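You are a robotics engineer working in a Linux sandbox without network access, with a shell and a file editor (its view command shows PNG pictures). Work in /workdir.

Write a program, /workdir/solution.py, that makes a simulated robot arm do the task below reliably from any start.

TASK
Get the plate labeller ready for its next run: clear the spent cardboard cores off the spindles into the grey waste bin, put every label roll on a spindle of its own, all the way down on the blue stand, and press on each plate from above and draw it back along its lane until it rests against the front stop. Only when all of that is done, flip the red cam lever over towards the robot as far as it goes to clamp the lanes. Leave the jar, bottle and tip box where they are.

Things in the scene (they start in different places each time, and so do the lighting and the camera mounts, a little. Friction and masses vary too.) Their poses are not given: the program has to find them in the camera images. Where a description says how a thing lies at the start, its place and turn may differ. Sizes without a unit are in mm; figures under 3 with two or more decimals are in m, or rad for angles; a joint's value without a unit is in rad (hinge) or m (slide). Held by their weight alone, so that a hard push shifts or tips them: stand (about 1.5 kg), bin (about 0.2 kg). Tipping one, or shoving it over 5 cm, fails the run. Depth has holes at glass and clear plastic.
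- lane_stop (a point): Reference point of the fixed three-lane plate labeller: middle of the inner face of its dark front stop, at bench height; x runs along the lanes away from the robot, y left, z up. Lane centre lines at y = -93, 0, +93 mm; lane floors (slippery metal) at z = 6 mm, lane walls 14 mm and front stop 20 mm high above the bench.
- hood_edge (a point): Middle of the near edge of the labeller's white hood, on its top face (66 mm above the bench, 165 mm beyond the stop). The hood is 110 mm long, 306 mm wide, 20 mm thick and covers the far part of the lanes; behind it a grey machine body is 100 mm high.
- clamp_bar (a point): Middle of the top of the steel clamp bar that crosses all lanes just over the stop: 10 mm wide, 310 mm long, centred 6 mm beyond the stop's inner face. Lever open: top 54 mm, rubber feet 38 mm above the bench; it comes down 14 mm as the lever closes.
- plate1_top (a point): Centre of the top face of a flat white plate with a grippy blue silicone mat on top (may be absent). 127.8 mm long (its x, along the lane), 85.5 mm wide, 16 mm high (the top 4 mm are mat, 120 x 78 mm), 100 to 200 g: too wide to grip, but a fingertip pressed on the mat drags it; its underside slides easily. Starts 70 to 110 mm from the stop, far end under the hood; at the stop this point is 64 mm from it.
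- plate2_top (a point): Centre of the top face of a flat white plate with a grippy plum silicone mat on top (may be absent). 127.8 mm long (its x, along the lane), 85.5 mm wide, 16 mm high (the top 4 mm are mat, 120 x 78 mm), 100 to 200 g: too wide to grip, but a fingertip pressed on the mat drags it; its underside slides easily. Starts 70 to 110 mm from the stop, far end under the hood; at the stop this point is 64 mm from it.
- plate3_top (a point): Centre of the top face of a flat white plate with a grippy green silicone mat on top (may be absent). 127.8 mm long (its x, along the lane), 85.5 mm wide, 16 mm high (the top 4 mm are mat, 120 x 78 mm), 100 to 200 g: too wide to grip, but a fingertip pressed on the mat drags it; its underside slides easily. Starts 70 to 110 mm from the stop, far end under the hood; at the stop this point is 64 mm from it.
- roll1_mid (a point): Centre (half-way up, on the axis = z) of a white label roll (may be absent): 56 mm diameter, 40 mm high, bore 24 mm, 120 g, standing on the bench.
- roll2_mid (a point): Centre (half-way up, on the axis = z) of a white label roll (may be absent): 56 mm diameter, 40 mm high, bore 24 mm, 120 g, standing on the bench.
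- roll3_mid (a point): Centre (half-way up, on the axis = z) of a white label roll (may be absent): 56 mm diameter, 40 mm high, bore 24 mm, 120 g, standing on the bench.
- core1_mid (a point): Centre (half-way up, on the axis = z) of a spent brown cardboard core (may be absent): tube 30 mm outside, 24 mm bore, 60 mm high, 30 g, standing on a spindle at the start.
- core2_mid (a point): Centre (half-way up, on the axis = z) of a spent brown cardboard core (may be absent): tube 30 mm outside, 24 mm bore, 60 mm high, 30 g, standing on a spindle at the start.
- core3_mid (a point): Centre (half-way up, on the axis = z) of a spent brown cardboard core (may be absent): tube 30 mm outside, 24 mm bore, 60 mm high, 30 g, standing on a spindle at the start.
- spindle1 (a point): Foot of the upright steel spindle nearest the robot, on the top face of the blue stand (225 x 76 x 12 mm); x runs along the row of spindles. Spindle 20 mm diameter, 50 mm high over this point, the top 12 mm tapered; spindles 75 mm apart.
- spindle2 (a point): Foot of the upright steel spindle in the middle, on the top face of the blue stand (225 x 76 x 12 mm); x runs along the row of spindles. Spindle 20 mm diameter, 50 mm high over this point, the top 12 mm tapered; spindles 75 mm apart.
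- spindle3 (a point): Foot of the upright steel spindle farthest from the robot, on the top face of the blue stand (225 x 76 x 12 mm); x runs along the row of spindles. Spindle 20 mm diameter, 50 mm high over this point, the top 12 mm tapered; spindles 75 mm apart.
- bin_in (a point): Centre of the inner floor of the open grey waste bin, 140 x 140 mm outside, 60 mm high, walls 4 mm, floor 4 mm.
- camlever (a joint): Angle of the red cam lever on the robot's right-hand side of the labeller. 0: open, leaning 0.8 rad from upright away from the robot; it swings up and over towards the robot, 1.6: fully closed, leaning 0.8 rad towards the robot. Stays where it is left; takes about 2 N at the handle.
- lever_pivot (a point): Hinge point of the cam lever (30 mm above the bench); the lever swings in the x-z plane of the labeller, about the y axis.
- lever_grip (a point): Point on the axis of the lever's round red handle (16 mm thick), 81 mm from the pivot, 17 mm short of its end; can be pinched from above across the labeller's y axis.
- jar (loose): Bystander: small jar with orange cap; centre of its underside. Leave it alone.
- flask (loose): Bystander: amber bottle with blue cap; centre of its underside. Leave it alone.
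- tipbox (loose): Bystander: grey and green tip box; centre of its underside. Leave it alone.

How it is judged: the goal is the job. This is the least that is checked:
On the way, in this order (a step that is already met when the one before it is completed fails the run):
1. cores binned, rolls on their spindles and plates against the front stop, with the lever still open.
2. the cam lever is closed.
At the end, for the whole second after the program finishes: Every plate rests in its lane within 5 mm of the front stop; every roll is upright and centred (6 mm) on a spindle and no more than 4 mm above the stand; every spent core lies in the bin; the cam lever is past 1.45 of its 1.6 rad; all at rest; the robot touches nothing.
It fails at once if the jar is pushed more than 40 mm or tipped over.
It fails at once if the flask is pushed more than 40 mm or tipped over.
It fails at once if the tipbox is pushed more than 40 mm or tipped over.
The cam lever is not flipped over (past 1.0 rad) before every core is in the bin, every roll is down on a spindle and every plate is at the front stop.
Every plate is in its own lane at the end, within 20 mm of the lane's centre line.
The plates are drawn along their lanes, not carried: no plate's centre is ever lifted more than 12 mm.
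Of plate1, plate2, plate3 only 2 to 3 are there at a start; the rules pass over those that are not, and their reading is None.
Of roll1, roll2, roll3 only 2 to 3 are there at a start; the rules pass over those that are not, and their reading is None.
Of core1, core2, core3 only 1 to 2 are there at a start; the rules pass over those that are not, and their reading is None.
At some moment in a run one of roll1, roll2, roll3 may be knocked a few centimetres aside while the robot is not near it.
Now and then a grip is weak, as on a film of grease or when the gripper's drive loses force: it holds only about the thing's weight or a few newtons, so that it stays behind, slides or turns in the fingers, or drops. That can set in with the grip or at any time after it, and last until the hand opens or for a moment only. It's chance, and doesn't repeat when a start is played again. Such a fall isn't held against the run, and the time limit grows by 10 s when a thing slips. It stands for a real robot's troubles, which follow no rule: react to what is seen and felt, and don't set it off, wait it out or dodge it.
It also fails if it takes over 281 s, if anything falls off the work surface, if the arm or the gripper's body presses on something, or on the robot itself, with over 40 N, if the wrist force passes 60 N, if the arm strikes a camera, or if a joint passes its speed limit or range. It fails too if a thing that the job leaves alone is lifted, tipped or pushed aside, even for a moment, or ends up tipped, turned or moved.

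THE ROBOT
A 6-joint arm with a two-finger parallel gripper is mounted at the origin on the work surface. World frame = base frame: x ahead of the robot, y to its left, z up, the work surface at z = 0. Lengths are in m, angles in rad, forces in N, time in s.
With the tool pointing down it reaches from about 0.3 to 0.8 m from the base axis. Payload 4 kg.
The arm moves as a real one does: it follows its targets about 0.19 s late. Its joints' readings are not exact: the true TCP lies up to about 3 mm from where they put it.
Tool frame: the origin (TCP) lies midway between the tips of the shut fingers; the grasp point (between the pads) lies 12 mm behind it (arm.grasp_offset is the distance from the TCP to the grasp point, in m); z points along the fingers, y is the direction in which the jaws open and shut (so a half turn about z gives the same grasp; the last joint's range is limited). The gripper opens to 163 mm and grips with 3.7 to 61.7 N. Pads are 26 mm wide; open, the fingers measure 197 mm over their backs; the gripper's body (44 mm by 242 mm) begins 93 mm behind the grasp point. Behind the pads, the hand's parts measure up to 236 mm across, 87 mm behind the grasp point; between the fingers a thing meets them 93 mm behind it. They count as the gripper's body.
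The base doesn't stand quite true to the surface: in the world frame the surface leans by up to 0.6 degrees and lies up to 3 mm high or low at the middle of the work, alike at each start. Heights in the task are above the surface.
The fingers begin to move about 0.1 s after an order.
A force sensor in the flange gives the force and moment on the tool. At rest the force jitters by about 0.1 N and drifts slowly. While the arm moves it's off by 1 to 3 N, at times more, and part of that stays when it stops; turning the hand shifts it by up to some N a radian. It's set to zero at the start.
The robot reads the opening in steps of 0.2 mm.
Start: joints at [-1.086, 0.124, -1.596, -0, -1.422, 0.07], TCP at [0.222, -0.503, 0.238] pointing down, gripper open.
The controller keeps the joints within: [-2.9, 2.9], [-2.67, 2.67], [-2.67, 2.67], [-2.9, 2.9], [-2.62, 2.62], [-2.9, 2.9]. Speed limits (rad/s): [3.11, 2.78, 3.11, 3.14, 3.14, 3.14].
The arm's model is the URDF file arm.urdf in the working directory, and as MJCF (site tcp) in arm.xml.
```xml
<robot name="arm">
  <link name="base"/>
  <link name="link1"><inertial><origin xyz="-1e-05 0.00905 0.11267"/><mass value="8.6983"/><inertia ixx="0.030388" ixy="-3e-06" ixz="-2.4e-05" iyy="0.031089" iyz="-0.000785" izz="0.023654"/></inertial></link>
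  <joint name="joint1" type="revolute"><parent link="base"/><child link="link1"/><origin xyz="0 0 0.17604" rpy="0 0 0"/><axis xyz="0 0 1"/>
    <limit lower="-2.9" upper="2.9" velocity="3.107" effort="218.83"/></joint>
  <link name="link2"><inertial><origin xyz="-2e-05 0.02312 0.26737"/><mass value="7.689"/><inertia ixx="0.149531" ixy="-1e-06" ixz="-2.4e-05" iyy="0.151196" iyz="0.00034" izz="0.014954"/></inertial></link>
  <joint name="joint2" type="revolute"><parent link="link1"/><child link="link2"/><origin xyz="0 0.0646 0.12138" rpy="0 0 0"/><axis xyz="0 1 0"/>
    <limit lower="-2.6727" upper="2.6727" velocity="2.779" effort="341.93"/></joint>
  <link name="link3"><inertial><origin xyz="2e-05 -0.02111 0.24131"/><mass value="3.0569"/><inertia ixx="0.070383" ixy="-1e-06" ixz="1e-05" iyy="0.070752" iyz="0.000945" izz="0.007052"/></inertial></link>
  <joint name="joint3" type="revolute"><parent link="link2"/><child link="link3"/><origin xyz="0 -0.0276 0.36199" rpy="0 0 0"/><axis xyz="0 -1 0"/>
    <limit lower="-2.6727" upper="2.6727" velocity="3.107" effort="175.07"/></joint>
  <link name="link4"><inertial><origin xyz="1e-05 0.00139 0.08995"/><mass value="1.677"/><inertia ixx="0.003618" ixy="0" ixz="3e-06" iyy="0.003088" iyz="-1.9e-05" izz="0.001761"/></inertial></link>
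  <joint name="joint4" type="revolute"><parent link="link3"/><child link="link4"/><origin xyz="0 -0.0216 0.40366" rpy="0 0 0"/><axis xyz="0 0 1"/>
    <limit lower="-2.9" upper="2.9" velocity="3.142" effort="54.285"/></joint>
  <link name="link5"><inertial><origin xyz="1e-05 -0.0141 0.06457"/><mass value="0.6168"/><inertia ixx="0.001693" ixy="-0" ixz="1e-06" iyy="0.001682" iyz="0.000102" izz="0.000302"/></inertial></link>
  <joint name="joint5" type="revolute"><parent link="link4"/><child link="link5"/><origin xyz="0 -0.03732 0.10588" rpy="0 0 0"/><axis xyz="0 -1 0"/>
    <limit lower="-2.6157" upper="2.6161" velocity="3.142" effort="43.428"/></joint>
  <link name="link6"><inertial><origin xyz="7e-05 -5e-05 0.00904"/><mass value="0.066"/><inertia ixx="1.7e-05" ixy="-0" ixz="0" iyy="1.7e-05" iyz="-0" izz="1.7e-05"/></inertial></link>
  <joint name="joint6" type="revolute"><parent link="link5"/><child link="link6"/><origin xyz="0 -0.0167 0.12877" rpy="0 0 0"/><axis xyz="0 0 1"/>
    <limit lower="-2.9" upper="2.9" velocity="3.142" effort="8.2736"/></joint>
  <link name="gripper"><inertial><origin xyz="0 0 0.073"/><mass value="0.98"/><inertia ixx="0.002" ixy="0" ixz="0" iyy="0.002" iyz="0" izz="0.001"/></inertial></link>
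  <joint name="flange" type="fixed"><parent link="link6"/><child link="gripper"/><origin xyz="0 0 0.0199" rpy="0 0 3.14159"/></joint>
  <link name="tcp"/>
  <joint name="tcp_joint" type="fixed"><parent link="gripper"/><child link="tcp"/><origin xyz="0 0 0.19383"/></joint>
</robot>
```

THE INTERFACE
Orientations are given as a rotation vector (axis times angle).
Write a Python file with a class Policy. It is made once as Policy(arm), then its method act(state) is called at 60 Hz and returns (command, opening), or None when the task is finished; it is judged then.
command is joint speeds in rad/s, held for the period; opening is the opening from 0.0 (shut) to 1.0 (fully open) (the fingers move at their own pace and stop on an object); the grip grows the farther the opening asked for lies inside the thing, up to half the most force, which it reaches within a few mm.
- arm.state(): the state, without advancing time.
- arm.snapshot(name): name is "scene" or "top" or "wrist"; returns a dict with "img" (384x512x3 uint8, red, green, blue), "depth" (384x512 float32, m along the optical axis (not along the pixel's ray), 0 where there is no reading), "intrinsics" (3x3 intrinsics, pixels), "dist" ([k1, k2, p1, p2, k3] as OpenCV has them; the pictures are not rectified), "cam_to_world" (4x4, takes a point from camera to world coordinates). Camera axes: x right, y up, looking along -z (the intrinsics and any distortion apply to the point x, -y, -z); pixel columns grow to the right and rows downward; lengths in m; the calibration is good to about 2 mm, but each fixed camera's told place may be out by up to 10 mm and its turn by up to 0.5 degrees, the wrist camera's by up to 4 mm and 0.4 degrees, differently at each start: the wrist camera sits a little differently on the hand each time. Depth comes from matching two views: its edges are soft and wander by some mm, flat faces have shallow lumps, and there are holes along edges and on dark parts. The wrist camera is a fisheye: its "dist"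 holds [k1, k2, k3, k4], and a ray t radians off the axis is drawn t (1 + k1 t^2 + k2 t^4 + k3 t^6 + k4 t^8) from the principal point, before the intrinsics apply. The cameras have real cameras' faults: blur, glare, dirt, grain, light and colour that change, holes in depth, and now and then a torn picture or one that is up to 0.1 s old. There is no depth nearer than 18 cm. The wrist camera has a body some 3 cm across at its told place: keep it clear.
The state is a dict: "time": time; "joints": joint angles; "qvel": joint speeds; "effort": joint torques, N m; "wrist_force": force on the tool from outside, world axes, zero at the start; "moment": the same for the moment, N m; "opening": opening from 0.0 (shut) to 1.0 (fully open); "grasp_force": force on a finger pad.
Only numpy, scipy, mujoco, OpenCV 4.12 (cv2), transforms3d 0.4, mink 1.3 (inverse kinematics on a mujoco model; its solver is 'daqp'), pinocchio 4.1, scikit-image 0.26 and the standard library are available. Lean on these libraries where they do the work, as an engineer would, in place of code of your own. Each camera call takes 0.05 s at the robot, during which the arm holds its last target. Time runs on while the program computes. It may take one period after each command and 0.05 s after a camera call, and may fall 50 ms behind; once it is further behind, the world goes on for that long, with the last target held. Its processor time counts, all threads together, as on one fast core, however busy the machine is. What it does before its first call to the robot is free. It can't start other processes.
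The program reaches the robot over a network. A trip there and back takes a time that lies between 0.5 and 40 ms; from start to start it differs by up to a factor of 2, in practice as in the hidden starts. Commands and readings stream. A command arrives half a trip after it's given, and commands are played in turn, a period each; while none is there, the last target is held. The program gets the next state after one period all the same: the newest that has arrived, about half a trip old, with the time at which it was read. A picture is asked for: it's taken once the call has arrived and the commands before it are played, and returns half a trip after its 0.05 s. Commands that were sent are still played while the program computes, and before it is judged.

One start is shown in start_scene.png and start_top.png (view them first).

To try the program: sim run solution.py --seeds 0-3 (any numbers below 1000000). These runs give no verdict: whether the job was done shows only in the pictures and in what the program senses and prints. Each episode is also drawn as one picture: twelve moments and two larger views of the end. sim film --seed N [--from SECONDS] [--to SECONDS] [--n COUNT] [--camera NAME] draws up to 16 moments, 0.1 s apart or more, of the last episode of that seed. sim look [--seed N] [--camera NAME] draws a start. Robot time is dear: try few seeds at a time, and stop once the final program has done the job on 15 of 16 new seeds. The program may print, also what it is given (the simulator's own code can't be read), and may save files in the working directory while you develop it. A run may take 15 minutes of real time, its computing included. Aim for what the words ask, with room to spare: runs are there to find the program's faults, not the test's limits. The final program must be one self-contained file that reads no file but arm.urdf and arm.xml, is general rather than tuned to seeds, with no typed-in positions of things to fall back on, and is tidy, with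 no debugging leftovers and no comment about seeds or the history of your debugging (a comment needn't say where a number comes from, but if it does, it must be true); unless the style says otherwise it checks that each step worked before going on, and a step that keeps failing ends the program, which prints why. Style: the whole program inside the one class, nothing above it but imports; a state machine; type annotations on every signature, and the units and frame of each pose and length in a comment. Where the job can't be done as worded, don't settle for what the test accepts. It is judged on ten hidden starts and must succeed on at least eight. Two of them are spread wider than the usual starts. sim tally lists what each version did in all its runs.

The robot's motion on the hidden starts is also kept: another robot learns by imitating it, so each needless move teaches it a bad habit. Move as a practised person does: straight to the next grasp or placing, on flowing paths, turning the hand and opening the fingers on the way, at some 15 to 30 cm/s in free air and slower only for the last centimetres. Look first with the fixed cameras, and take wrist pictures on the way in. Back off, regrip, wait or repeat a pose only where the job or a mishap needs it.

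View /workdir/start_scene.png

View /workdir/start_top.png

```bash
cd /workdir; ls -la; cat arm.xml; cat arm.urdf | head -5; sim --help; nproc; which python python3; python3 --version
```

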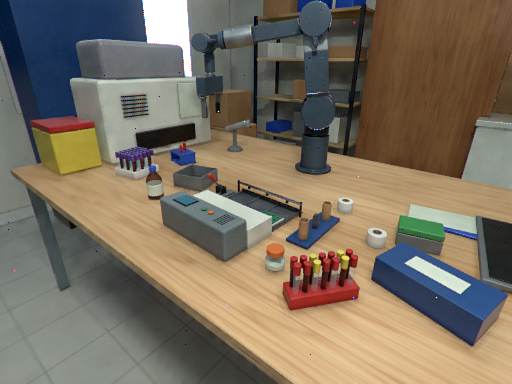

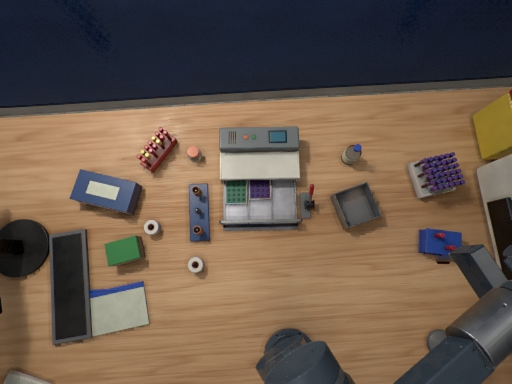

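```text
total 556
drwxr-xr-x  3 agent agent   4096 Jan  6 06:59 .
drwxr-xr-x 23 root  root    4096 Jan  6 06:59 ..
-rw-r--r--  1 agent agent   3061 Jan  1  1970 arm.urdf
-rw-r--r--  1 agent agent   2092 Jan  1  1970 arm.xml
drwxr-xr-x  2 agent agent   4096 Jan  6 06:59 pics
-rw-r--r--  1 agent agent 300779 Jan  1  1970 start_scene.png
-rw-r--r--  1 agent agent 244644 Jan  1  1970 start_top.png
<mujoco model="arm">
  <compiler angle="radian" eulerseq="XYZ"/>
  <worldbody>
    <body name="link1" pos="0 0 0.17604" euler="0 0 0">
      <joint name="joint1" axis="0 0 1" range="-2.9 2.9" armature="6.97"/>
      <inertial pos="-1e-05 0.00905 0.11267" mass="8.6983" fullinertia="0.030388 0.031089 0.023654 -3e-06 -2.4e-05 -0.000785"/>
      <body name="link2" pos="0 0.0646 0.12138" euler="0 0 0">
        <joint name="joint2" axis="0 1 0" range="-2.6727 2.6727" armature="19"/>
        <inertial pos="-2e-05 0.02312 0.26737" mass="7.689" fullinertia="0.149531 0.151196 0.014954 -1e-06 -2.4e-05 0.00034"/>
        <body name="link3" pos="0 -0.0276 0.36199" euler="0 0 0">
          <joint name="joint3" axis="0 -1 0" range="-2.6727 2.6727" armature="6.48"/>
          <inertial pos="2e-05 -0.02111 0.24131" mass="3.0569" fullinertia="0.070383 0.070752 0.007052 -1e-06 1e-05 0.000945"/>
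          <body name="link4" pos="0 -0.0216 0.40366" euler="0 0 0">
            <joint name="joint4" axis="0 0 1" range="-2.9 2.9" armature="0.36"/>
            <inertial pos="1e-05 0.00139 0.08995" mass="1.677" fullinertia="0.003618 0.003088 0.001761 0 3e-06 -1.9e-05"/>
            <body name="link5" pos="0 -0.03732 0.10588" euler="0 0 0">
              <joint name="joint5" axis="0 -1 0" range="-2.6157 2.6161" armature="0.337"/>
              <inertial pos="1e-05 -0.0141 0.06457" mass="0.6168" fullinertia="0.001693 0.001682 0.000302 -0 1e-06 0.000102"/>
              <body name="link6" pos="0 -0.0167 0.12877" euler="0 0 0">
                <joint name="joint6" axis="0 0 1" range="-2.9 2.9" armature="0.021"/>
                <inertial pos="7e-05 -5e-05 0.00904" mass="0.066" fullinertia="1.7e-05 1.7e-05 1.7e-05 -0 0 -0"/>
                <body name="gripper" pos="0 0 0.0199" euler="0 0 3.14159">
                  <inertial pos="0 0 0.073" mass="0.98" diaginertia="0.002 0.002 0.001"/>
                  <site name="tcp" pos="0 0 0.19383"/>
                </body>
              </body>
            </body>
          </body>
        </body>
      </body>
    </body>
  </worldbody>
</mujoco><robot name="arm">
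  <link name="base"/>
  <link name="link1"><inertial><origin xyz="-1e-05 0.00905 0.11267"/><mass value="8.6983"/><inertia ixx="0.030388" ixy="-3e-06" ixz="-2.4e-05" iyy="0.031089" iyz="-0.000785" izz="0.023654"/></inertial></link>
  <joint name="joint1" type="revolute"><parent link="base"/><child link="link1"/><origin xyz="0 0 0.17604" rpy="0 0 0"/><axis xyz="0 0 1"/>
    <limit lower="-2.9" upper="2.9" velocity="3.107" effort="218.83"/></joint>
usage: sim [-h] {run,look,film,tally} ...

positional arguments:
  {run,look,film,tally}

options:
  -h, --help            show this help message and exit
4
/bin/python
/bin/python3
Python 3.13.15
```

```bash
cd /workdir; sim run --help; sim look --help; sim film --help; sim tally --help; ls pics; python -c "import matplotlib; print(matplotlib.__version__)"; pip list 2>/dev/null
```

```text
usage: sim run [-h] [--seeds SEEDS] [--film] program

positional arguments:
  program

options:
  -h, --help     show this help message and exit
  --seeds SEEDS
  --film
usage: sim look [-h] [--seed SEED] [--camera CAMERA]

options:
  -h, --help       show this help message and exit
  --seed SEED
  --camera CAMERA
usage: sim film [-h] [--seed SEED] [--from START] [--to STOP] [--n N]
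                [--camera CAMERA]

options:
  -h, --help       show this help message and exit
  --seed SEED
  --from START
  --to STOP
  --n N
  --camera CAMERA
usage: sim tally [-h] [program]

positional arguments:
  program

options:
  -h, --help  show this help message and exit
Traceback (most recent call last):
  File "<string>", line 1, in <module>
    import matplotlib; print(matplotlib.__version__)
    ^^^^^^^^^^^^^^^^^
ModuleNotFoundError: No module named 'matplotlib'
```

```bash
cd /workdir; for s in 1 2 3 4; do sim look --seed $s --camera top; done; sim look --seed 1 --camera wrist; sim look --seed 1 --camera scene; ls pics
```

```text
picture: /workdir/pics/look_1.png
picture: /workdir/pics/look_2.png
picture: /workdir/pics/look_3.png
picture: /workdir/pics/look_4.png
picture: /workdir/pics/look_5.png
picture: /workdir/pics/look_6.png
look_1.png
look_2.png
look_3.png
look_4.png
look_5.png
look_6.png
```

View /workdir/pics/look_1.png

View /workdir/pics/look_2.png

View /workdir/pics/look_3.png

View /workdir/pics/look_5.png

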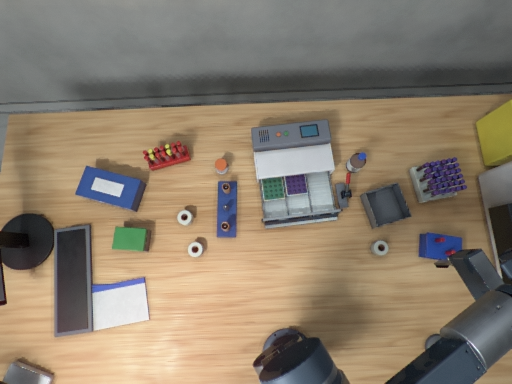

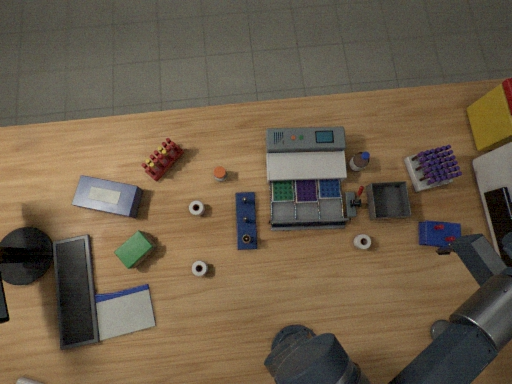

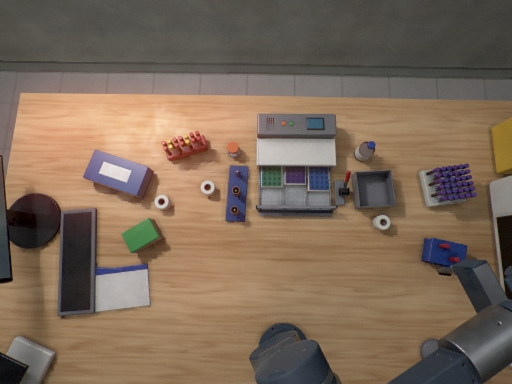

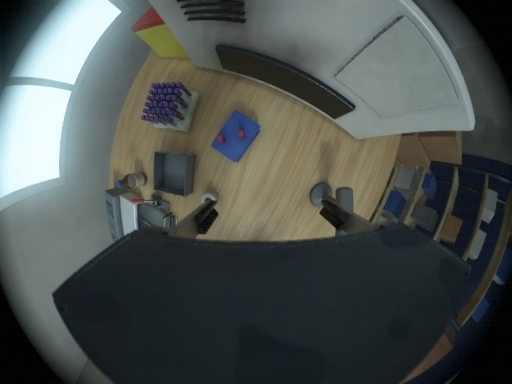

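```bash
cd /workdir; mkdir -p dev data; cat > dev/probe0.py <<'E'
import numpy as np, pickle, os, time
class Policy:
    def __init__(self, arm):
        self.arm=arm
        print([a for a in dir(arm) if not a.startswith('_')], arm.grasp_offset, os.getcwd())
    def act(self, s):
        d={'state':s}
        for n in ['top','scene','wrist']:
            d[n]=[self.arm.snapshot(n) for _ in range(3)]
        print(self.arm.state())
        k=len([f for f in os.listdir('data') if f.startswith('start')])
        fn='data/start_%d.pkl'%time.time_ns()
        pickle.dump(d,open(fn,'wb')); print(fn)
        return None
E
sim run dev/probe0.py --seeds 0-7; ls data pics
```

```text
seed 0: ran (1.76 s)
  peaks (forces smoothed over 0.04 s; joint_speed as a share of its limit): {'wrist_N': 0.03, 'joint_speed': 0.0}
  printed:
    ['Unreachable', 'grasp_offset', 'snapshot', 'state'] 0.0115 /workdir
    {'time': 0.4583, 'joints': array([-1.08570632e+00,  1.24353065e-01, -1.59590223e+00,  6.11906464e-05,
           -1.42180446e+00,  7.03055366e-02]), 'qvel': array([ 0.00101765, -0.00131291,  0.00058839, -0.00162269, -0.00288521,
            0.00074867]), 'effort': array([-2.44679763e-01, -2.86801701e+01,  3.03253083e+01, -8.66262273e-01,
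           -6.65703604e-03,  1.83048164e-02]), 'wrist_force': array([-0.01754151, -0.32062959,  0.10854565]), 'moment': array([-0.0059084 ,  0.01024949,  0.00160244]), 'grasp_force': 0.0, 'opening': 0.9998530492285085}
    data/start_1799218845774383940.pkl
seed 1: ran (1.76 s)
  peaks (forces smoothed over 0.04 s; joint_speed as a share of its limit): {'wrist_N': 0.03, 'joint_speed': 0.0}
  printed:
    ['Unreachable', 'grasp_offset', 'snapshot', 'state'] 0.0115 /workdir
    {'time': 0.4583, 'joints': array([-1.08569202e+00,  1.24342879e-01, -1.59589773e+00,  4.85785392e-05,
           -1.42182004e+00,  7.03033271e-02]), 'qvel': array([-0.00031773, -0.00118257,  0.00211874,  0.00356744,  0.00354819,
           -0.00033409]), 'effort': array([-2.36158368e-01, -2.86562762e+01,  3.03625187e+01, -8.40587991e-01,
            3.27051293e-02, -1.60882773e-03]), 'wrist_force': array([-0.31139685, -0.17579742, -0.23451199]), 'moment': array([ 0.00387445,  0.00028439, -0.0072259 ]), 'grasp_force': 0.0, 'opening': 0.9998530492285085}
    data/start_1799218843700190954.pkl
seed 2: ran (1.76 s)
  peaks (forces smoothed over 0.04 s; joint_speed as a share of its limit): {'wrist_N': 0.03, 'joint_speed': 0.0}
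  printed:
    ['Unreachable', 'grasp_offset', 'snapshot', 'state'] 0.0115 /workdir
    {'time': 0.4583, 'joints': array([-1.08568002e+00,  1.24360211e-01, -1.59590119e+00,  4.73919124e-05,
           -1.42179109e+00,  7.02812789e-02]), 'qvel': array([ 0.00152816, -0.00064966,  0.00156577, -0.0004351 ,  0.00058448,
           -0.00117888]), 'effort': array([-2.54423378e-01, -2.86537466e+01,  3.03428216e+01, -8.56474722e-01,
            1.60028938e-02, -1.53225094e-02]), 'wrist_force': array([ 0.08714913,  0.03431219, -0.07040598]), 'moment': array([-0.00758961, -0.00363808,  0.00371831]), 'grasp_force': 0.0, 'opening': 0.9998530492285085}
    data/start_1799218844446866635.pkl
seed 3: ran (1.76 s)
  peaks (forces smoothed over 0.04 s; joint_speed as a share of its limit): {'wrist_N': 0.03, 'joint_speed': 0.0}
  printed:
    ['Unreachable', 'grasp_offset', 'snapshot', 'state'] 0.0115 /workdir
    {'time': 0.4583, 'joints': array([-1.08569944e+00,  1.24343918e-01, -1.59589922e+00,  4.34845842e-05,
           -1.42180747e+00,  7.03083170e-02]), 'qvel': array([-0.00103806,  0.00044978, -0.00016368,  0.00283258,  0.00429989,
            0.00045239]), 'effort': array([-2.40533260e-01, -2.86851188e+01,  3.03260723e+01, -8.71161418e-01,
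            2.27391142e-02,  8.87428551e-03]), 'wrist_force': array([-0.07982088,  0.21004987,  0.05679359]), 'moment': array([ 0.00918891,  0.00736291, -0.00528151]), 'grasp_force': 0.0, 'opening': 0.9998530492285085}
    data/start_1799218843770403134.pkl
seed 4: ran (1.76 s)
  peaks (forces smoothed over 0.04 s; joint_speed as a share of its limit): {'wrist_N': 0.03, 'joint_speed': 0.0}
  printed:
    ['Unreachable', 'grasp_offset', 'snapshot', 'state'] 0.0115 /workdir
    {'time': 0.4583, 'joints': array([-1.08568735e+00,  1.24359924e-01, -1.59589426e+00,  2.62770685e-05,
           -1.42180301e+00,  7.03020429e-02]), 'qvel': array([ 7.04128280e-05,  1.55606600e-03,  5.64189646e-03, -2.48697411e-03,
           -2.47387364e-04,  1.72123475e-04]), 'effort': array([-2.25415609e-01, -2.86799536e+01,  3.03377759e+01, -8.21528881e-01,
            6.26630738e-03, -9.69449704e-03]), 'wrist_force': array([-0.12942486, -0.1608781 , -0.33875989]), 'moment': array([ 0.00624436, -0.00619518, -0.0042878 ]), 'grasp_force': 0.0, 'opening': 0.9998530492285085}
    data/start_1799218856224919365.pkl
seed 5: ran (1.76 s)
  peaks (forces smoothed over 0.04 s; joint_speed as a share of its limit): {'wrist_N': 0.03, 'joint_speed': 0.0}
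  printed:
    ['Unreachable', 'grasp_offset', 'snapshot', 'state'] 0.0115 /workdir
    {'time': 0.4583, 'joints': array([-1.08568636e+00,  1.24357650e-01, -1.59590834e+00,  3.82796105e-05,
           -1.42180190e+00,  7.03053854e-02]), 'qvel': array([-0.00231586,  0.00441473,  0.00073272, -0.00066456,  0.00050618,
           -0.00098828]), 'effort': array([-2.50839186e-01, -2.86324620e+01,  3.03614075e+01, -8.44599105e-01,
            3.53312246e-03, -7.48084931e-03]), 'wrist_force': array([ 0.12903088, -0.06611621,  0.08292144]), 'moment': array([ 0.00014088, -0.00732115, -0.00297553]), 'grasp_force': 0.0, 'opening': 0.9998530492285085}
    data/start_1799218860179449274.pkl
seed 6: ran (1.76 s)
  peaks (forces smoothed over 0.04 s; joint_speed as a share of its limit): {'wrist_N': 0.03, 'joint_speed': 0.0}
  printed:
    ['Unreachable', 'grasp_offset', 'snapshot', 'state'] 0.0115 /workdir
    {'time': 0.4583, 'joints': array([-1.08568152e+00,  1.24345864e-01, -1.59591741e+00,  4.66710686e-05,
           -1.42180172e+00,  7.03016345e-02]), 'qvel': array([-0.00035384, -0.00218455,  0.00237263,  0.00127247, -0.00090707,
            0.00042516]), 'effort': array([-2.57821968e-01, -2.86368981e+01,  3.03540092e+01, -8.30422926e-01,
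           -2.25424080e-02, -4.24843166e-03]), 'wrist_force': array([-0.08634579,  0.21466426, -0.10788902]), 'moment': array([ 0.00691911, -0.01475737, -0.00263119]), 'grasp_force': 0.0, 'opening': 0.9998530492285085}
    data/start_1799218859417181776.pkl
seed 7: ran (1.76 s)
  peaks (forces smoothed over 0.04 s; joint_speed as a share of its limit): {'wrist_N': 0.03, 'joint_speed': 0.0}
  printed:
    ['Unreachable', 'grasp_offset', 'snapshot', 'state'] 0.0115 /workdir
    {'time': 0.4583, 'joints': array([-1.08567770e+00,  1.24350501e-01, -1.59591576e+00,  2.54349471e-05,
           -1.42179455e+00,  7.03003699e-02]), 'qvel': array([ 2.31147514e-03, -3.47112069e-03, -6.19434126e-04, -1.60056520e-04,
           -1.08092650e-03,  3.38421878e-06]), 'effort': array([-2.11260976e-01, -2.86548445e+01,  3.03419971e+01, -8.77549938e-01,
            3.36113631e-02, -1.86138556e-02]), 'wrist_force': array([-0.08895495,  0.07877656,  0.02918946]), 'moment': array([ 0.00538323, -0.00704384,  0.00488317]), 'grasp_force': 0.0, 'opening': 0.9998530492285085}
    data/start_1799218860112458934.pkl
8 run
data:
start_1799218843700190954.pkl
start_1799218843770403134.pkl
start_1799218844446866635.pkl
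start_1799218845774383940.pkl
start_1799218856224919365.pkl
start_1799218859417181776.pkl
start_1799218860112458934.pkl
start_1799218860179449274.pkl

pics:
look_1.png
look_2.png
look_3.png
look_4.png
look_5.png
look_6.png
```

```bash
cd /workdir/data; mv start_1799218845774383940.pkl s0.pkl; mv start_1799218843700190954.pkl s1.pkl; mv start_1799218844446866635.pkl s2.pkl; mv start_1799218843770403134.pkl s3.pkl; mv start_1799218856224919365.pkl s4.pkl; mv start_1799218860179449274.pkl s5.pkl; mv start_1799218859417181776.pkl s6.pkl; mv start_1799218860112458934.pkl s7.pkl
cd ..; cat > dev/u.py <<'E'
import numpy as np, cv2, pickle, mujoco
np.set_printoptions(precision=4,suppress=True,linewidth=160)
M=mujoco.MjModel.from_xml_path('/workdir/arm.xml'); D=mujoco.MjData(M)
def fk(q):
    D.qpos[:]=q; mujoco.mj_kinematics(M,D); T=np.eye(4); T[:3,:3]=D.site_xmat[0].reshape(3,3); T[:3,3]=D.site_xpos[0]; return T
def rays(s):
    K=s['intrinsics']; d=np.array(s['dist'],float)
    u,v=np.meshgrid(np.arange(512.),np.arange(384.))
    if len(d)==5:
        p=cv2.undistortPoints(np.stack([u,v],-1).reshape(-1,1,2),K,d).reshape(384,512,2)
        return np.stack([p[...,0],-p[...,1],-np.ones_like(u)],-1)
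    x=(u-K[0,2])/K[0,0]; y=(v-K[1,2])/K[1,1]; r=np.hypot(x,y)+1e-9
    t=np.linspace(0,1.9,2000); f=t*(1+d[0]*t**2+d[1]*t**4+d[2]*t**6+d[3]*t**8)
    th=np.interp(r,f,t); k=np.tan(np.minimum(th,1.5))/r
    return np.stack([x*k,-y*k,-np.ones_like(u)],-1)
def cloud(s):
    P=rays(s)*s['depth'][...,None]; T=s['cam_to_world']
    W=P@T[:3,:3].T+T[:3,3]; W[s['depth']<=0]=np.nan; return W
def project(s,P):
    T=s['cam_to_world']; K=s['intrinsics']; d=np.array(s['dist'],float)
    c=(np.asarray(P)-T[:3,3])@T[:3,:3]; x,y,z=c[...,0],-c[...,1],-c[...,2]
    if len(d)==5:
        x=x/z;y=y/z;r2=x*x+y*y;k=1+d[0]*r2+d[1]*r2**2+d[4]*r2**3
        x,y=x*k+2*d[2]*x*y+d[3]*(r2+2*x*x),y*k+d[2]*(r2+2*y*y)+2*d[3]*x*y
    else:
        r=np.hypot(x,y)+1e-12;t=np.arctan2(r,z);f=t*(1+d[0]*t**2+d[1]*t**4+d[2]*t**6+d[3]*t**8)/r
        x=x*f;y=y*f
    return np.stack([K[0,0]*x+K[0,2],K[1,1]*y+K[1,2]],-1)
def hcol(z,lo=-0.01,hi=0.11):
    im=cv2.applyColorMap(np.clip(np.nan_to_num((z-lo)/(hi-lo))*255,0,255).astype(np.uint8),cv2.COLORMAP_TURBO); im[np.isnan(z)]=0; return im
def load(f): return pickle.load(open(f,'rb'))
E
cat > dev/a.py <<'E'
from u import *
for i in range(8):
    d=load(f'data/s{i}.pkl')
    if i<2:
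        for n in ['top','scene','wrist']:
            s=d[n][0]; print(n,s.keys(),s['intrinsics'],s['dist'],s['cam_to_world'],sep='\n')
    T=fk(d['state']['joints']); print(np.linalg.inv(T)@d['wrist'][0]['cam_to_world'])
    if i==0: print(T)
rows=[]
for i in (0,2):
    d=load(f'data/s{i}.pkl'); s=d['top'][0]; W=cloud(s)
    a=s['img'][100:300,110:430,::-1]; b=hcol(W[...,2])[100:300,110:430]
    rows.append(np.hstack([cv2.resize(x,None,fx=3,fy=3,interpolation=cv2.INTER_NEAREST) for x in (a,b)]))
cv2.imwrite('pics/a.png',np.vstack(rows))
d=load('data/s0.pkl')
cv2.imwrite('pics/b.png',cv2.resize(np.vstack([np.hstack([d[n][0]['img'][...,::-1],hcol(cloud(d[n][0])[...,2])]) for n in ('scene','wrist')]),None,fx=1.7,fy=1.7))
E
python dev/a.py
```

View /workdir/pics/a.png

View /workdir/pics/b.png

```text
top
dict_keys(['img', 'depth', 'intrinsics', 'dist', 'cam_to_world'])
[[313.168   0.    257.476]
 [  0.    312.816 193.404]
 [  0.      0.      1.   ]]
[-0.0517  0.0628  0.0005  0.001  -0.0213]
[[-0.0287  0.9776 -0.2087  0.3469]
 [-0.9995 -0.0299 -0.0029  0.073 ]
 [-0.009   0.2086  0.978   1.204 ]
 [ 0.      0.      0.      1.    ]]
scene
dict_keys(['img', 'depth', 'intrinsics', 'dist', 'cam_to_world'])
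[[293.08    0.    257.484]
 [  0.    293.168 186.324]
 [  0.      0.      1.   ]]
[-0.0326  0.0369 -0.0002 -0.0002 -0.0128]
[[-0.6296 -0.3174  0.7091  1.2885]
 [ 0.7768 -0.2728  0.5676  0.6685]
 [ 0.0133  0.9082  0.4183  0.5044]
 [ 0.      0.      0.      1.    ]]
wrist
dict_keys(['img', 'depth', 'intrinsics', 'dist', 'cam_to_world'])
[[122.     0.   256.3 ]
 [  0.   121.76 189.62]
 [  0.     0.     1.  ]]
[ 0.1013 -0.0175  0.      0.    ]
[[-0.9153  0.3919  0.0935  0.2709]
 [-0.4029 -0.8901 -0.2129 -0.5552]
 [-0.0002 -0.2326  0.9726  0.413 ]
 [ 0.      0.      0.      1.    ]]
[[-0.0002  0.9727  0.232   0.0673]
 [ 1.      0.0001  0.0002 -0.0242]
 [ 0.0002  0.232  -0.9727 -0.1748]
 [ 0.      0.      0.      1.    ]]
[[ 0.403  -0.9152 -0.0002  0.2216]
 [-0.9152 -0.403   0.0005 -0.5033]
 [-0.0005 -0.     -1.      0.2382]
 [ 0.      0.      0.      1.    ]]
top
dict_keys(['img', 'depth', 'intrinsics', 'dist', 'cam_to_world'])
[[313.168   0.    257.476]
 [  0.    312.816 193.404]
 [  0.      0.      1.   ]]
[-0.0517  0.0628  0.0005  0.001  -0.0213]
[[-0.0402  0.9754 -0.2169  0.3243]
 [-0.999  -0.0433 -0.0096  0.085 ]
 [-0.0187  0.2163  0.9761  1.2219]
 [ 0.      0.      0.      1.    ]]
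scene
dict_keys(['img', 'depth', 'intrinsics', 'dist', 'cam_to_world'])
[[293.08    0.    257.484]
 [  0.    293.168 186.324]
 [  0.      0.      1.   ]]
[-0.0326  0.0369 -0.0002 -0.0002 -0.0128]
[[-0.6096 -0.3108  0.7292  1.2932]
 [ 0.7926 -0.2511  0.5556  0.6485]
 [ 0.0104  0.9167  0.3994  0.4621]
 [ 0.      0.      0.      1.    ]]
wrist
dict_keys(['img', 'depth', 'intrinsics', 'dist', 'cam_to_world'])
[[122.     0.   256.3 ]
 [  0.   121.76 189.62]
 [  0.     0.     1.  ]]
[ 0.1013 -0.0175  0.      0.    ]
[[-0.9153  0.3919  0.0935  0.2709]
 [-0.4029 -0.8901 -0.2129 -0.5552]
 [-0.0002 -0.2326  0.9726  0.413 ]
 [ 0.      0.      0.      1.    ]]
[[-0.0001  0.9727  0.232   0.0673]
 [ 1.      0.0001  0.0002 -0.0242]
 [ 0.0002  0.232  -0.9727 -0.1749]
 [ 0.      0.      0.      1.    ]]
[[-0.0001  0.9727  0.232   0.0673]
 [ 1.      0.0001  0.0002 -0.0241]
 [ 0.0002  0.232  -0.9727 -0.1749]
 [ 0.      0.      0.      1.    ]]
[[-0.0001  0.9727  0.232   0.0673]
 [ 1.      0.0001  0.0002 -0.0242]
 [ 0.0002  0.232  -0.9727 -0.1749]
 [ 0.      0.      0.      1.    ]]
[[-0.0001  0.9727  0.232   0.0673]
 [ 1.      0.0001  0.0002 -0.0242]
 [ 0.0001  0.232  -0.9727 -0.1749]
 [ 0.      0.      0.      1.    ]]
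[[-0.0002  0.9727  0.232   0.0673]
 [ 1.      0.0001  0.0002 -0.0242]
 [ 0.0002  0.232  -0.9727 -0.1748]
 [ 0.      0.      0.      1.    ]]
[[-0.0001  0.9727  0.232   0.0673]
 [ 1.      0.0001  0.0002 -0.0242]
 [ 0.0002  0.232  -0.9727 -0.1748]
 [ 0.      0.      0.      1.    ]]
[[-0.0002  0.9727  0.232   0.0673]
 [ 1.      0.0001  0.0002 -0.0242]
 [ 0.0002  0.232  -0.9727 -0.1749]
 [ 0.      0.      0.      1.    ]]
```

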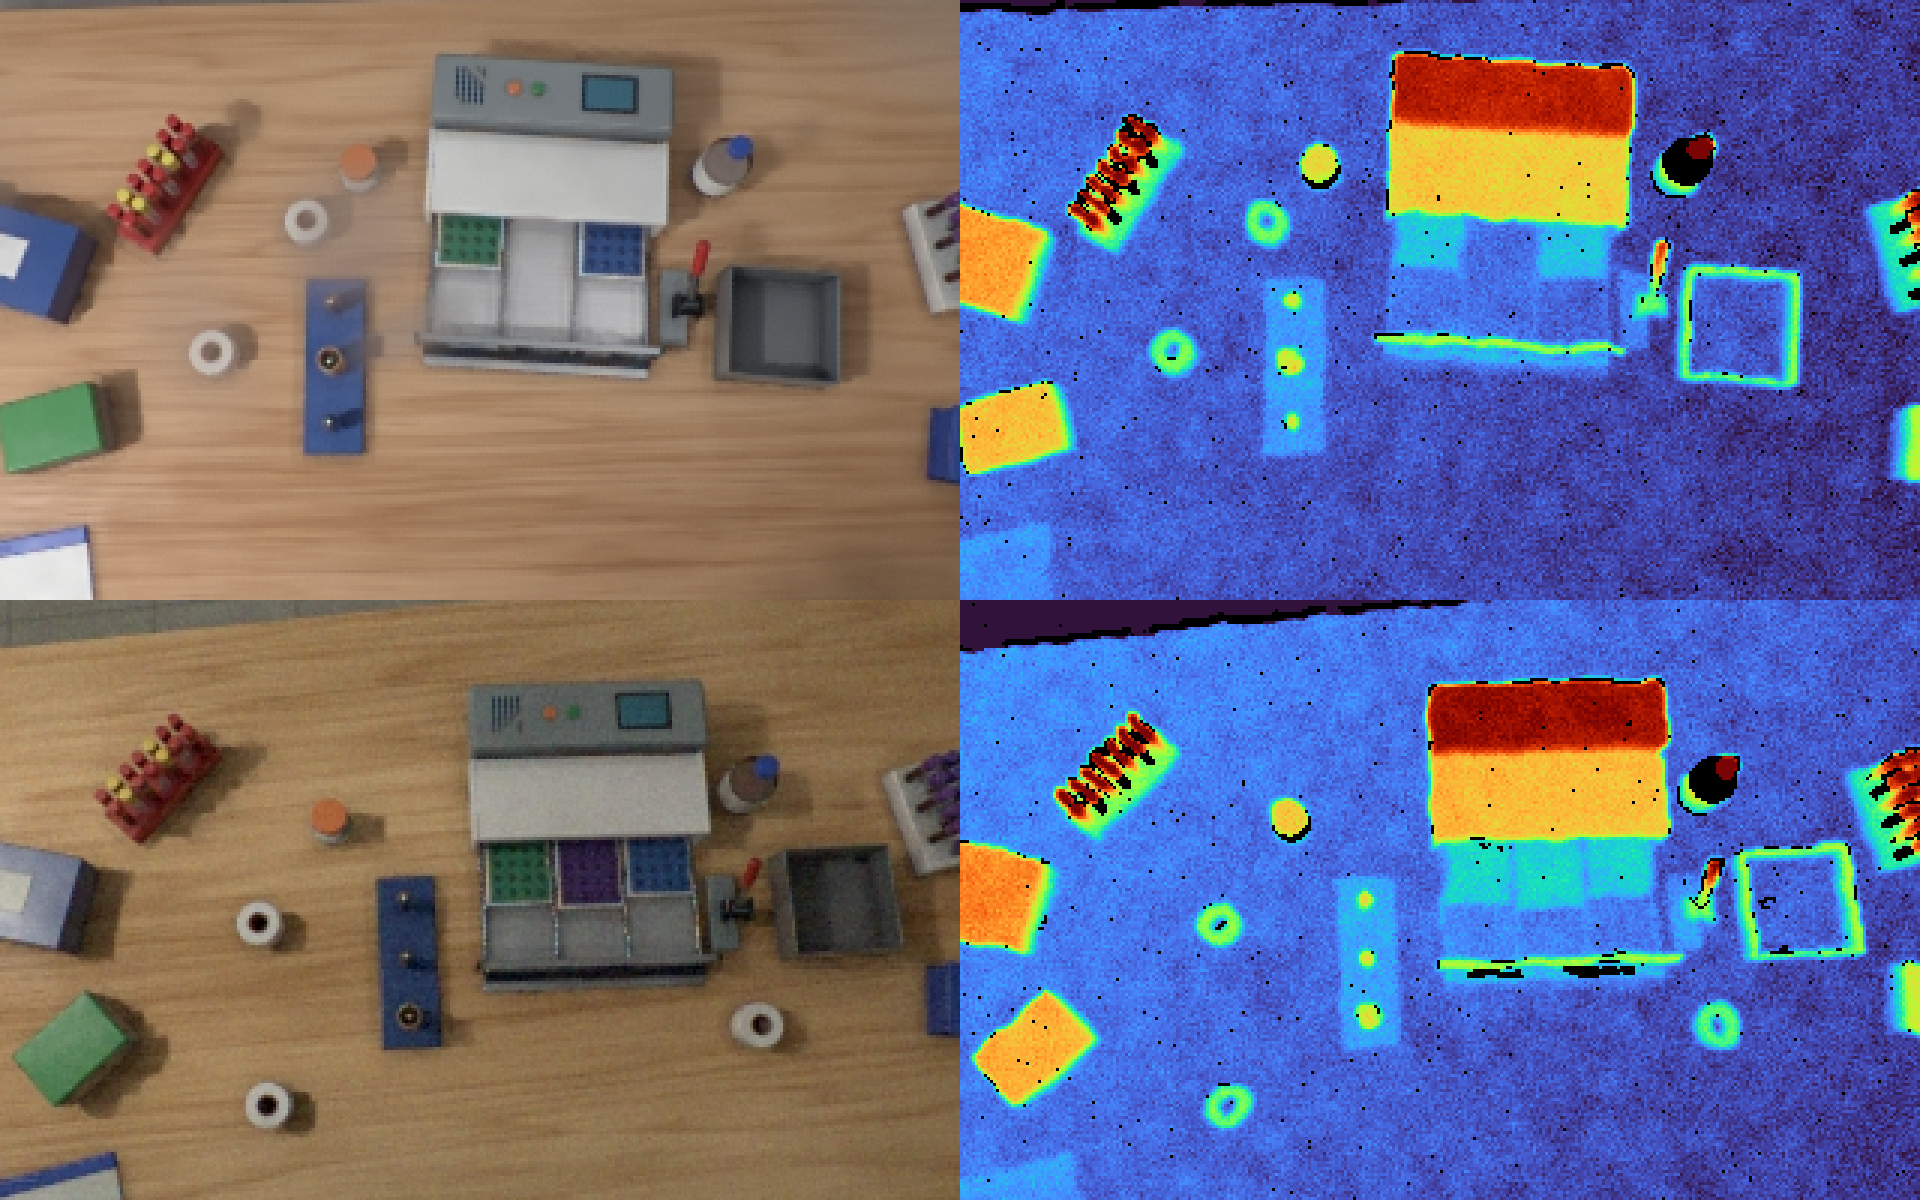

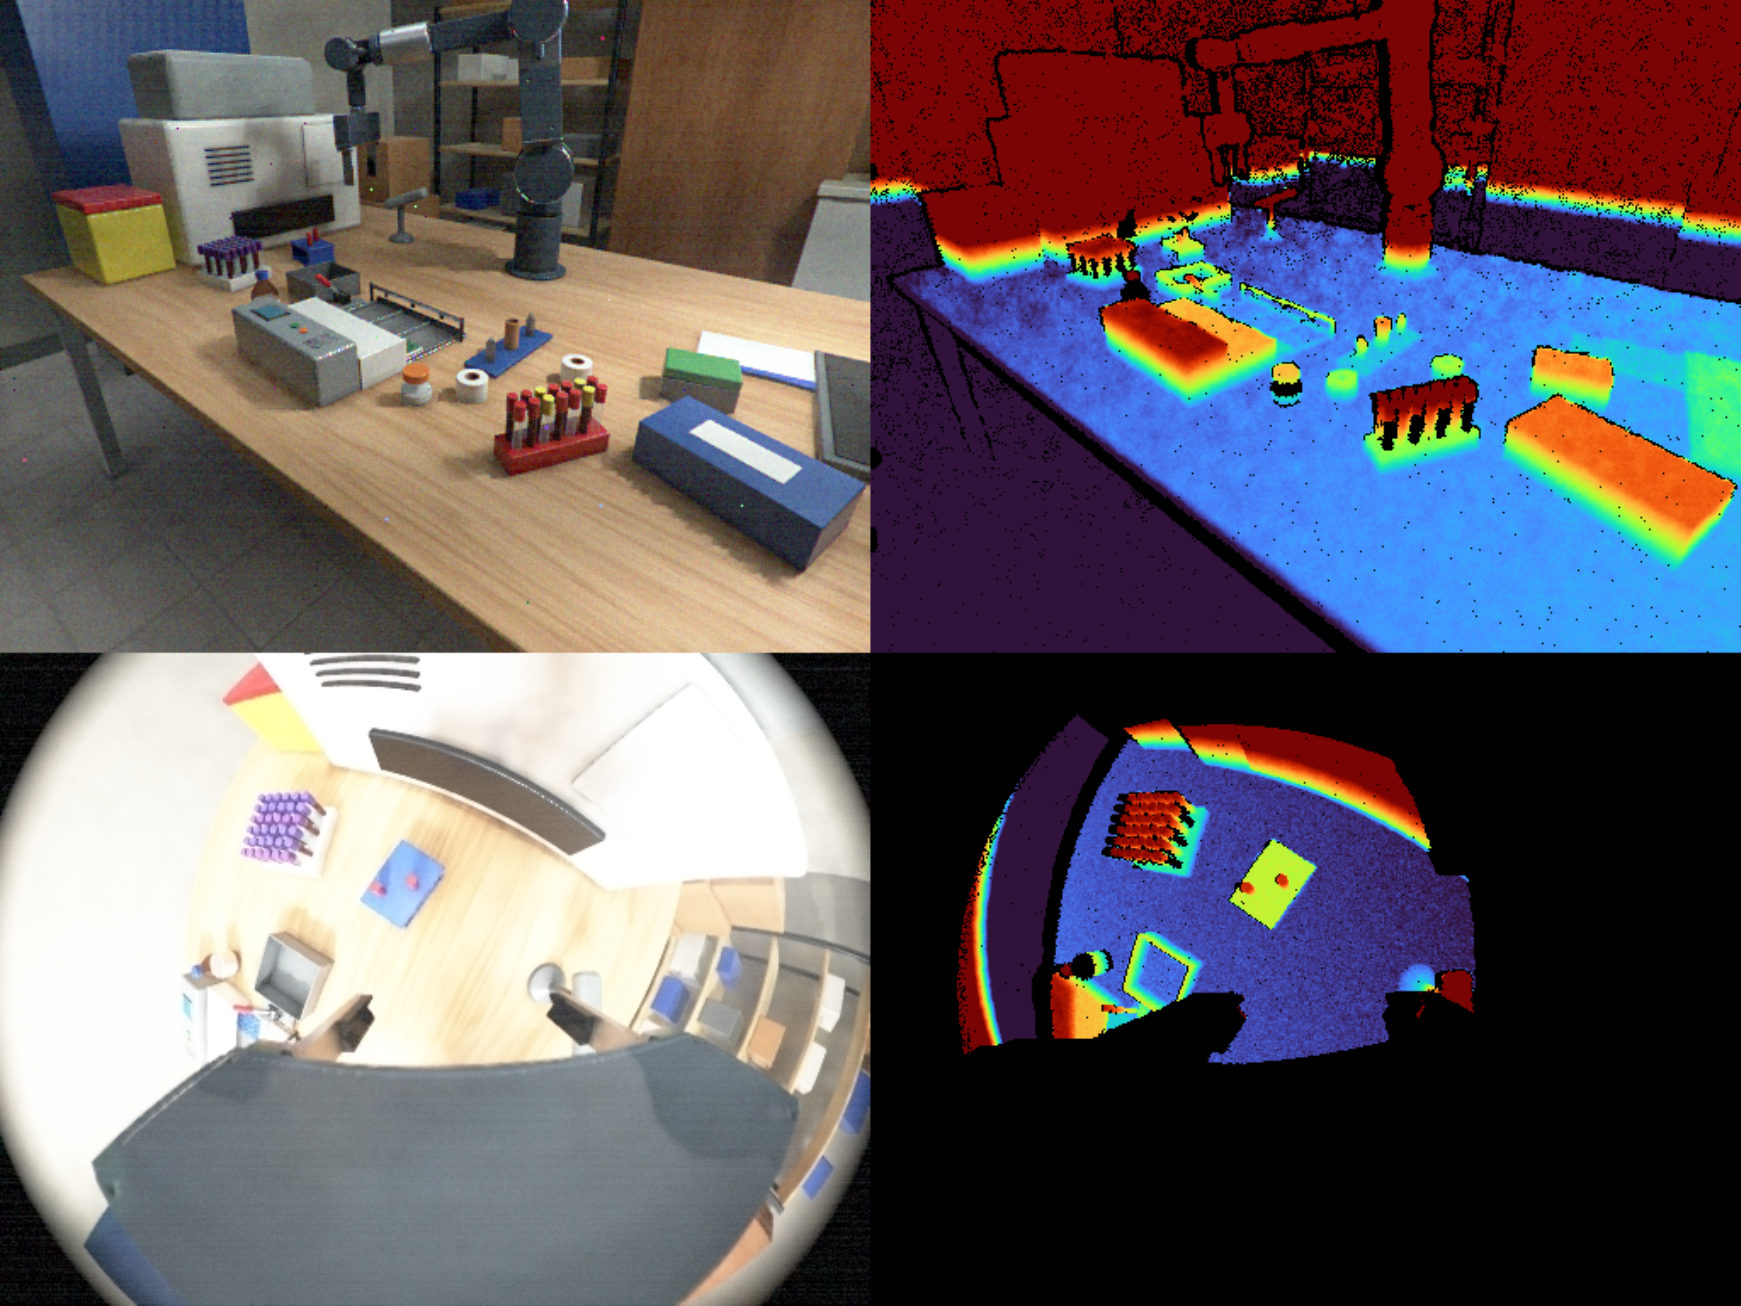

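```bash
cd /workdir; cat >> dev/u.py <<'E'
def plane(W):
    P=W[::3,::3].reshape(-1,3); P=P[np.isfinite(P[:,2])]; P=P[(abs(P[:,2])<0.04)&(P[:,0]>0.15)&(P[:,0]<0.85)&(abs(P[:,1])<0.55)]
    A=np.c_[P[:,:2],np.ones(len(P))]; c=np.array([0,0,np.median(P[:,2])])
    for t in (0.012,0.008,0.005,0.004,0.004):
        k=abs(P[:,2]-A@c)<t; c=np.linalg.lstsq(A[k],P[k,2],rcond=None)[0]
    return c,np.std((P[:,2]-A@c)[k])
E
cat > dev/a.py <<'E'
from u import *
tiles=[]
for i in range(8):
    d=load(f'data/s{i}.pkl'); s=d['top'][0]; W=cloud(s); c,sd=plane(W); print(c,sd,plane(cloud(d['wrist'][0])))
    h=W[...,2]-W[...,:2]@c[:2]-c[2]
    ok=np.isfinite(h); P=W[ok]; hh=h[ok]; col=s['img'][ok][:,::-1]
    r=((0.95-P[:,0])/0.004).astype(int); cc=((0.65-P[:,1])/0.004).astype(int); k=(r>=0)&(r<180)&(cc>=0)&(cc<320)
    o=np.argsort(hh[k]); H=np.full((180,320),np.nan); C=np.zeros((180,320,3),np.uint8)
    H[r[k][o],cc[k][o]]=hh[k][o]; C[r[k][o],cc[k][o]]=col[k][o]
    hc=hcol(H,0,0.15); hc[::25,:]//=2; hc[:,12::25]//=2
    tiles.append(np.hstack([C,hc]))
cv2.imwrite('pics/a.png',cv2.resize(np.vstack([np.hstack(tiles[i:i+2]) for i in range(0,8,2)]),None,fx=1.55,fy=1.55))
E
python dev/a.py
```

View /workdir/pics/a.png

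```text
[ 0.0031  0.0082 -0.0014] 0.001987788906373953 (array([0.0087, 0.0112, 0.    ]), np.float64(0.0018007994523257715))
[ 0.0033  0.0138 -0.0115] 0.0020045714291740905 (array([ 0.0053,  0.0098, -0.0019]), np.float64(0.0017933219944474598))
[ 0.0096  0.0072 -0.0013] 0.0020034885815851445 (array([ 0.0017,  0.0053, -0.0015]), np.float64(0.0018298443265607697))
[0.0052 0.0004 0.0022] 0.002006221414189643 (array([ 0.0069,  0.0111, -0.0007]), np.float64(0.0017899373562685192))
[ 0.0029  0.0066 -0.0119] 0.0020173136833810537 (array([ 0.0044,  0.0059, -0.0053]), np.float64(0.0018813884803621428))
[ 0.0052  0.0067 -0.0072] 0.0020014189596654773 (array([ 0.0031,  0.0079, -0.002 ]), np.float64(0.0018229601695913468))
[ 0.0069 -0.0002 -0.0056] 0.0020225247013424853 (array([0.0049, 0.0089, 0.002 ]), np.float64(0.0017501712072619448))
[ 0.0118  0.0052 -0.0063] 0.001992706106018782 (array([0.0009, 0.0093, 0.0016]), np.float64(0.0018889015332638117))
```

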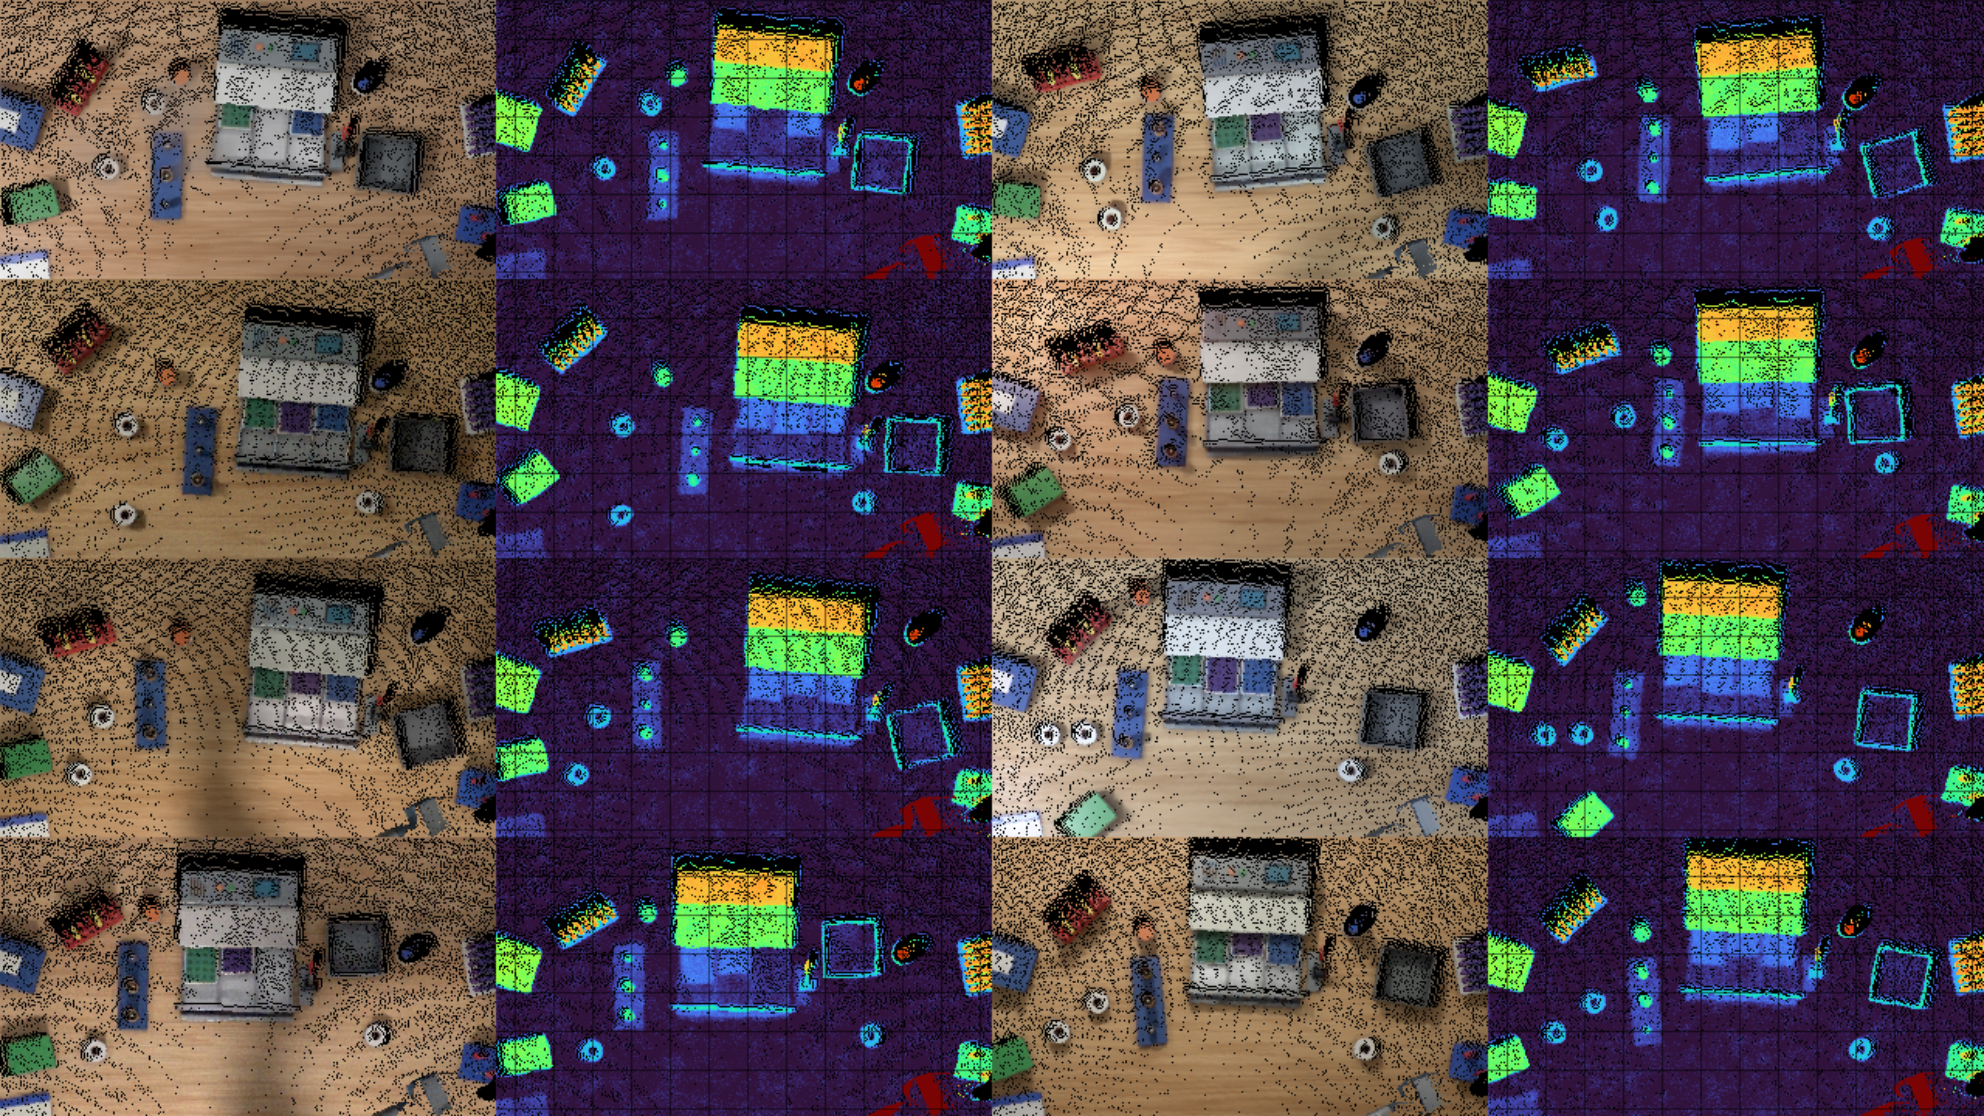

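```bash
cd /workdir; cat > dev/a.py <<'E'
from u import *
d=load('data/s1.pkl'); s=d['top'][0]; W=cloud(s); c,sd=plane(W)
h=W[...,2]-W[...,:2]@c[:2]-c[2]
for lo,hi in ((0.028,0.2),(0.016,0.028),(0.058,0.075)):
  m=cv2.morphologyEx(((h>lo)&(h<hi)).astype(np.uint8),cv2.MORPH_CLOSE if lo==0.028 else cv2.MORPH_OPEN,np.ones((3,3)))
  n,L,st,_=cv2.connectedComponentsWithStats(m)
  for i in range(1,n):
    k=(L==i)&np.isfinite(h)
    if k.sum()<8: continue
    r=cv2.minAreaRect((W[k][:,:2]*1000).astype(np.float32))
    if 250<r[0][0]<850 and abs(r[0][1])<550: print(lo,np.round(r[0]),np.round(r[1]),round(r[2],1),np.percentile(h[k],[50,90]),s['img'][k].mean(0).round())
E
python dev/a.py
```

```text
0.028 [771. -49.] [235. 323.] 4.8 [0.0688 0.1021] [146. 152. 158.]
0.028 [772. 464.] [ 91. 175.] 15.1 [0.0692 0.1061] [139.  71.  56.]
0.028 [ 708. -322.] [24. 82.] 26.1 [0.1267 0.1319] [ 70.  85. 140.]
0.028 [711. 238.] [52. 40.] 40.1 [0.0571 0.0619] [192. 116.  79.]
0.028 [ 633. -272.] [ 54. 155.] 71.9 [0.0431 0.0805] [106.  87.  85.]
0.028 [619. 221.] [39. 31.] 20.0 [0.0537 0.0606] [106.  86.  84.]
0.028 [ 524. -405.] [146. 161.] 14.9 [0.0419 0.0523] [71. 72. 72.]
0.028 [541. 222.] [24. 19.] 25.6 [0.042  0.0559] [ 80.  84. 108.]
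0.028 [500. -72.] [ 19. 321.] 4.4 [0.0442 0.0509] [131. 138. 142.]
0.028 [508. 383.] [53. 52.] 65.0 [0.0359 0.0401] [199. 201. 192.]
0.028 [466. 225.] [31. 32.] 1.6 [0.0523 0.0585] [106.  83.  81.]
0.028 [ 360. -361.] [49. 60.] 35.3 [0.037  0.0404] [140. 144. 137.]
0.028 [385. 341.] [47. 53.] 88.0 [0.0371 0.0417] [204. 201. 193.]
0.028 [ 289. -529.] [72. 12.] 77.4 [0.0527 0.1549] [122. 108.  84.]
0.016 [623. -56.] [75. 88.] 1.4 [0.0216 0.0251] [ 77.  66. 101.]
0.016 [610.  34.] [89. 81.] 4.4 [0.0217 0.0255] [ 74. 109.  93.]
0.016 [ 499. -185.] [21.  9.] 85.8 [0.0194 0.0233] [60. 66. 73.]
0.016 [ 492. -116.] [ 8. 12.] 88.6 [0.0204 0.0225] [64. 69. 78.]
0.016 [485. -55.] [36. 16.] 87.9 [0.0184 0.0227] [60. 60. 66.]
0.016 [ 487. -100.] [8. 8.] 87.5 [0.0184 0.02  ] [62. 62. 68.]
0.016 [482.  10.] [ 8. 12.] 87.3 [0.0188 0.0227] [78. 82. 89.]
0.016 [482. -21.] [8. 8.] 89.5 [0.0197 0.0216] [56. 57. 64.]
0.016 [481.  25.] [8. 8.] 87.2 [0.0196 0.0212] [57. 56. 64.]
0.058 [713. -52.] [114. 304.] 3.8 [0.0658 0.0691] [187. 192. 196.]
0.058 [ 340. -529.] [8. 7.] 86.7 [0.0603 0.0613] [ 44.  73. 147.]
```

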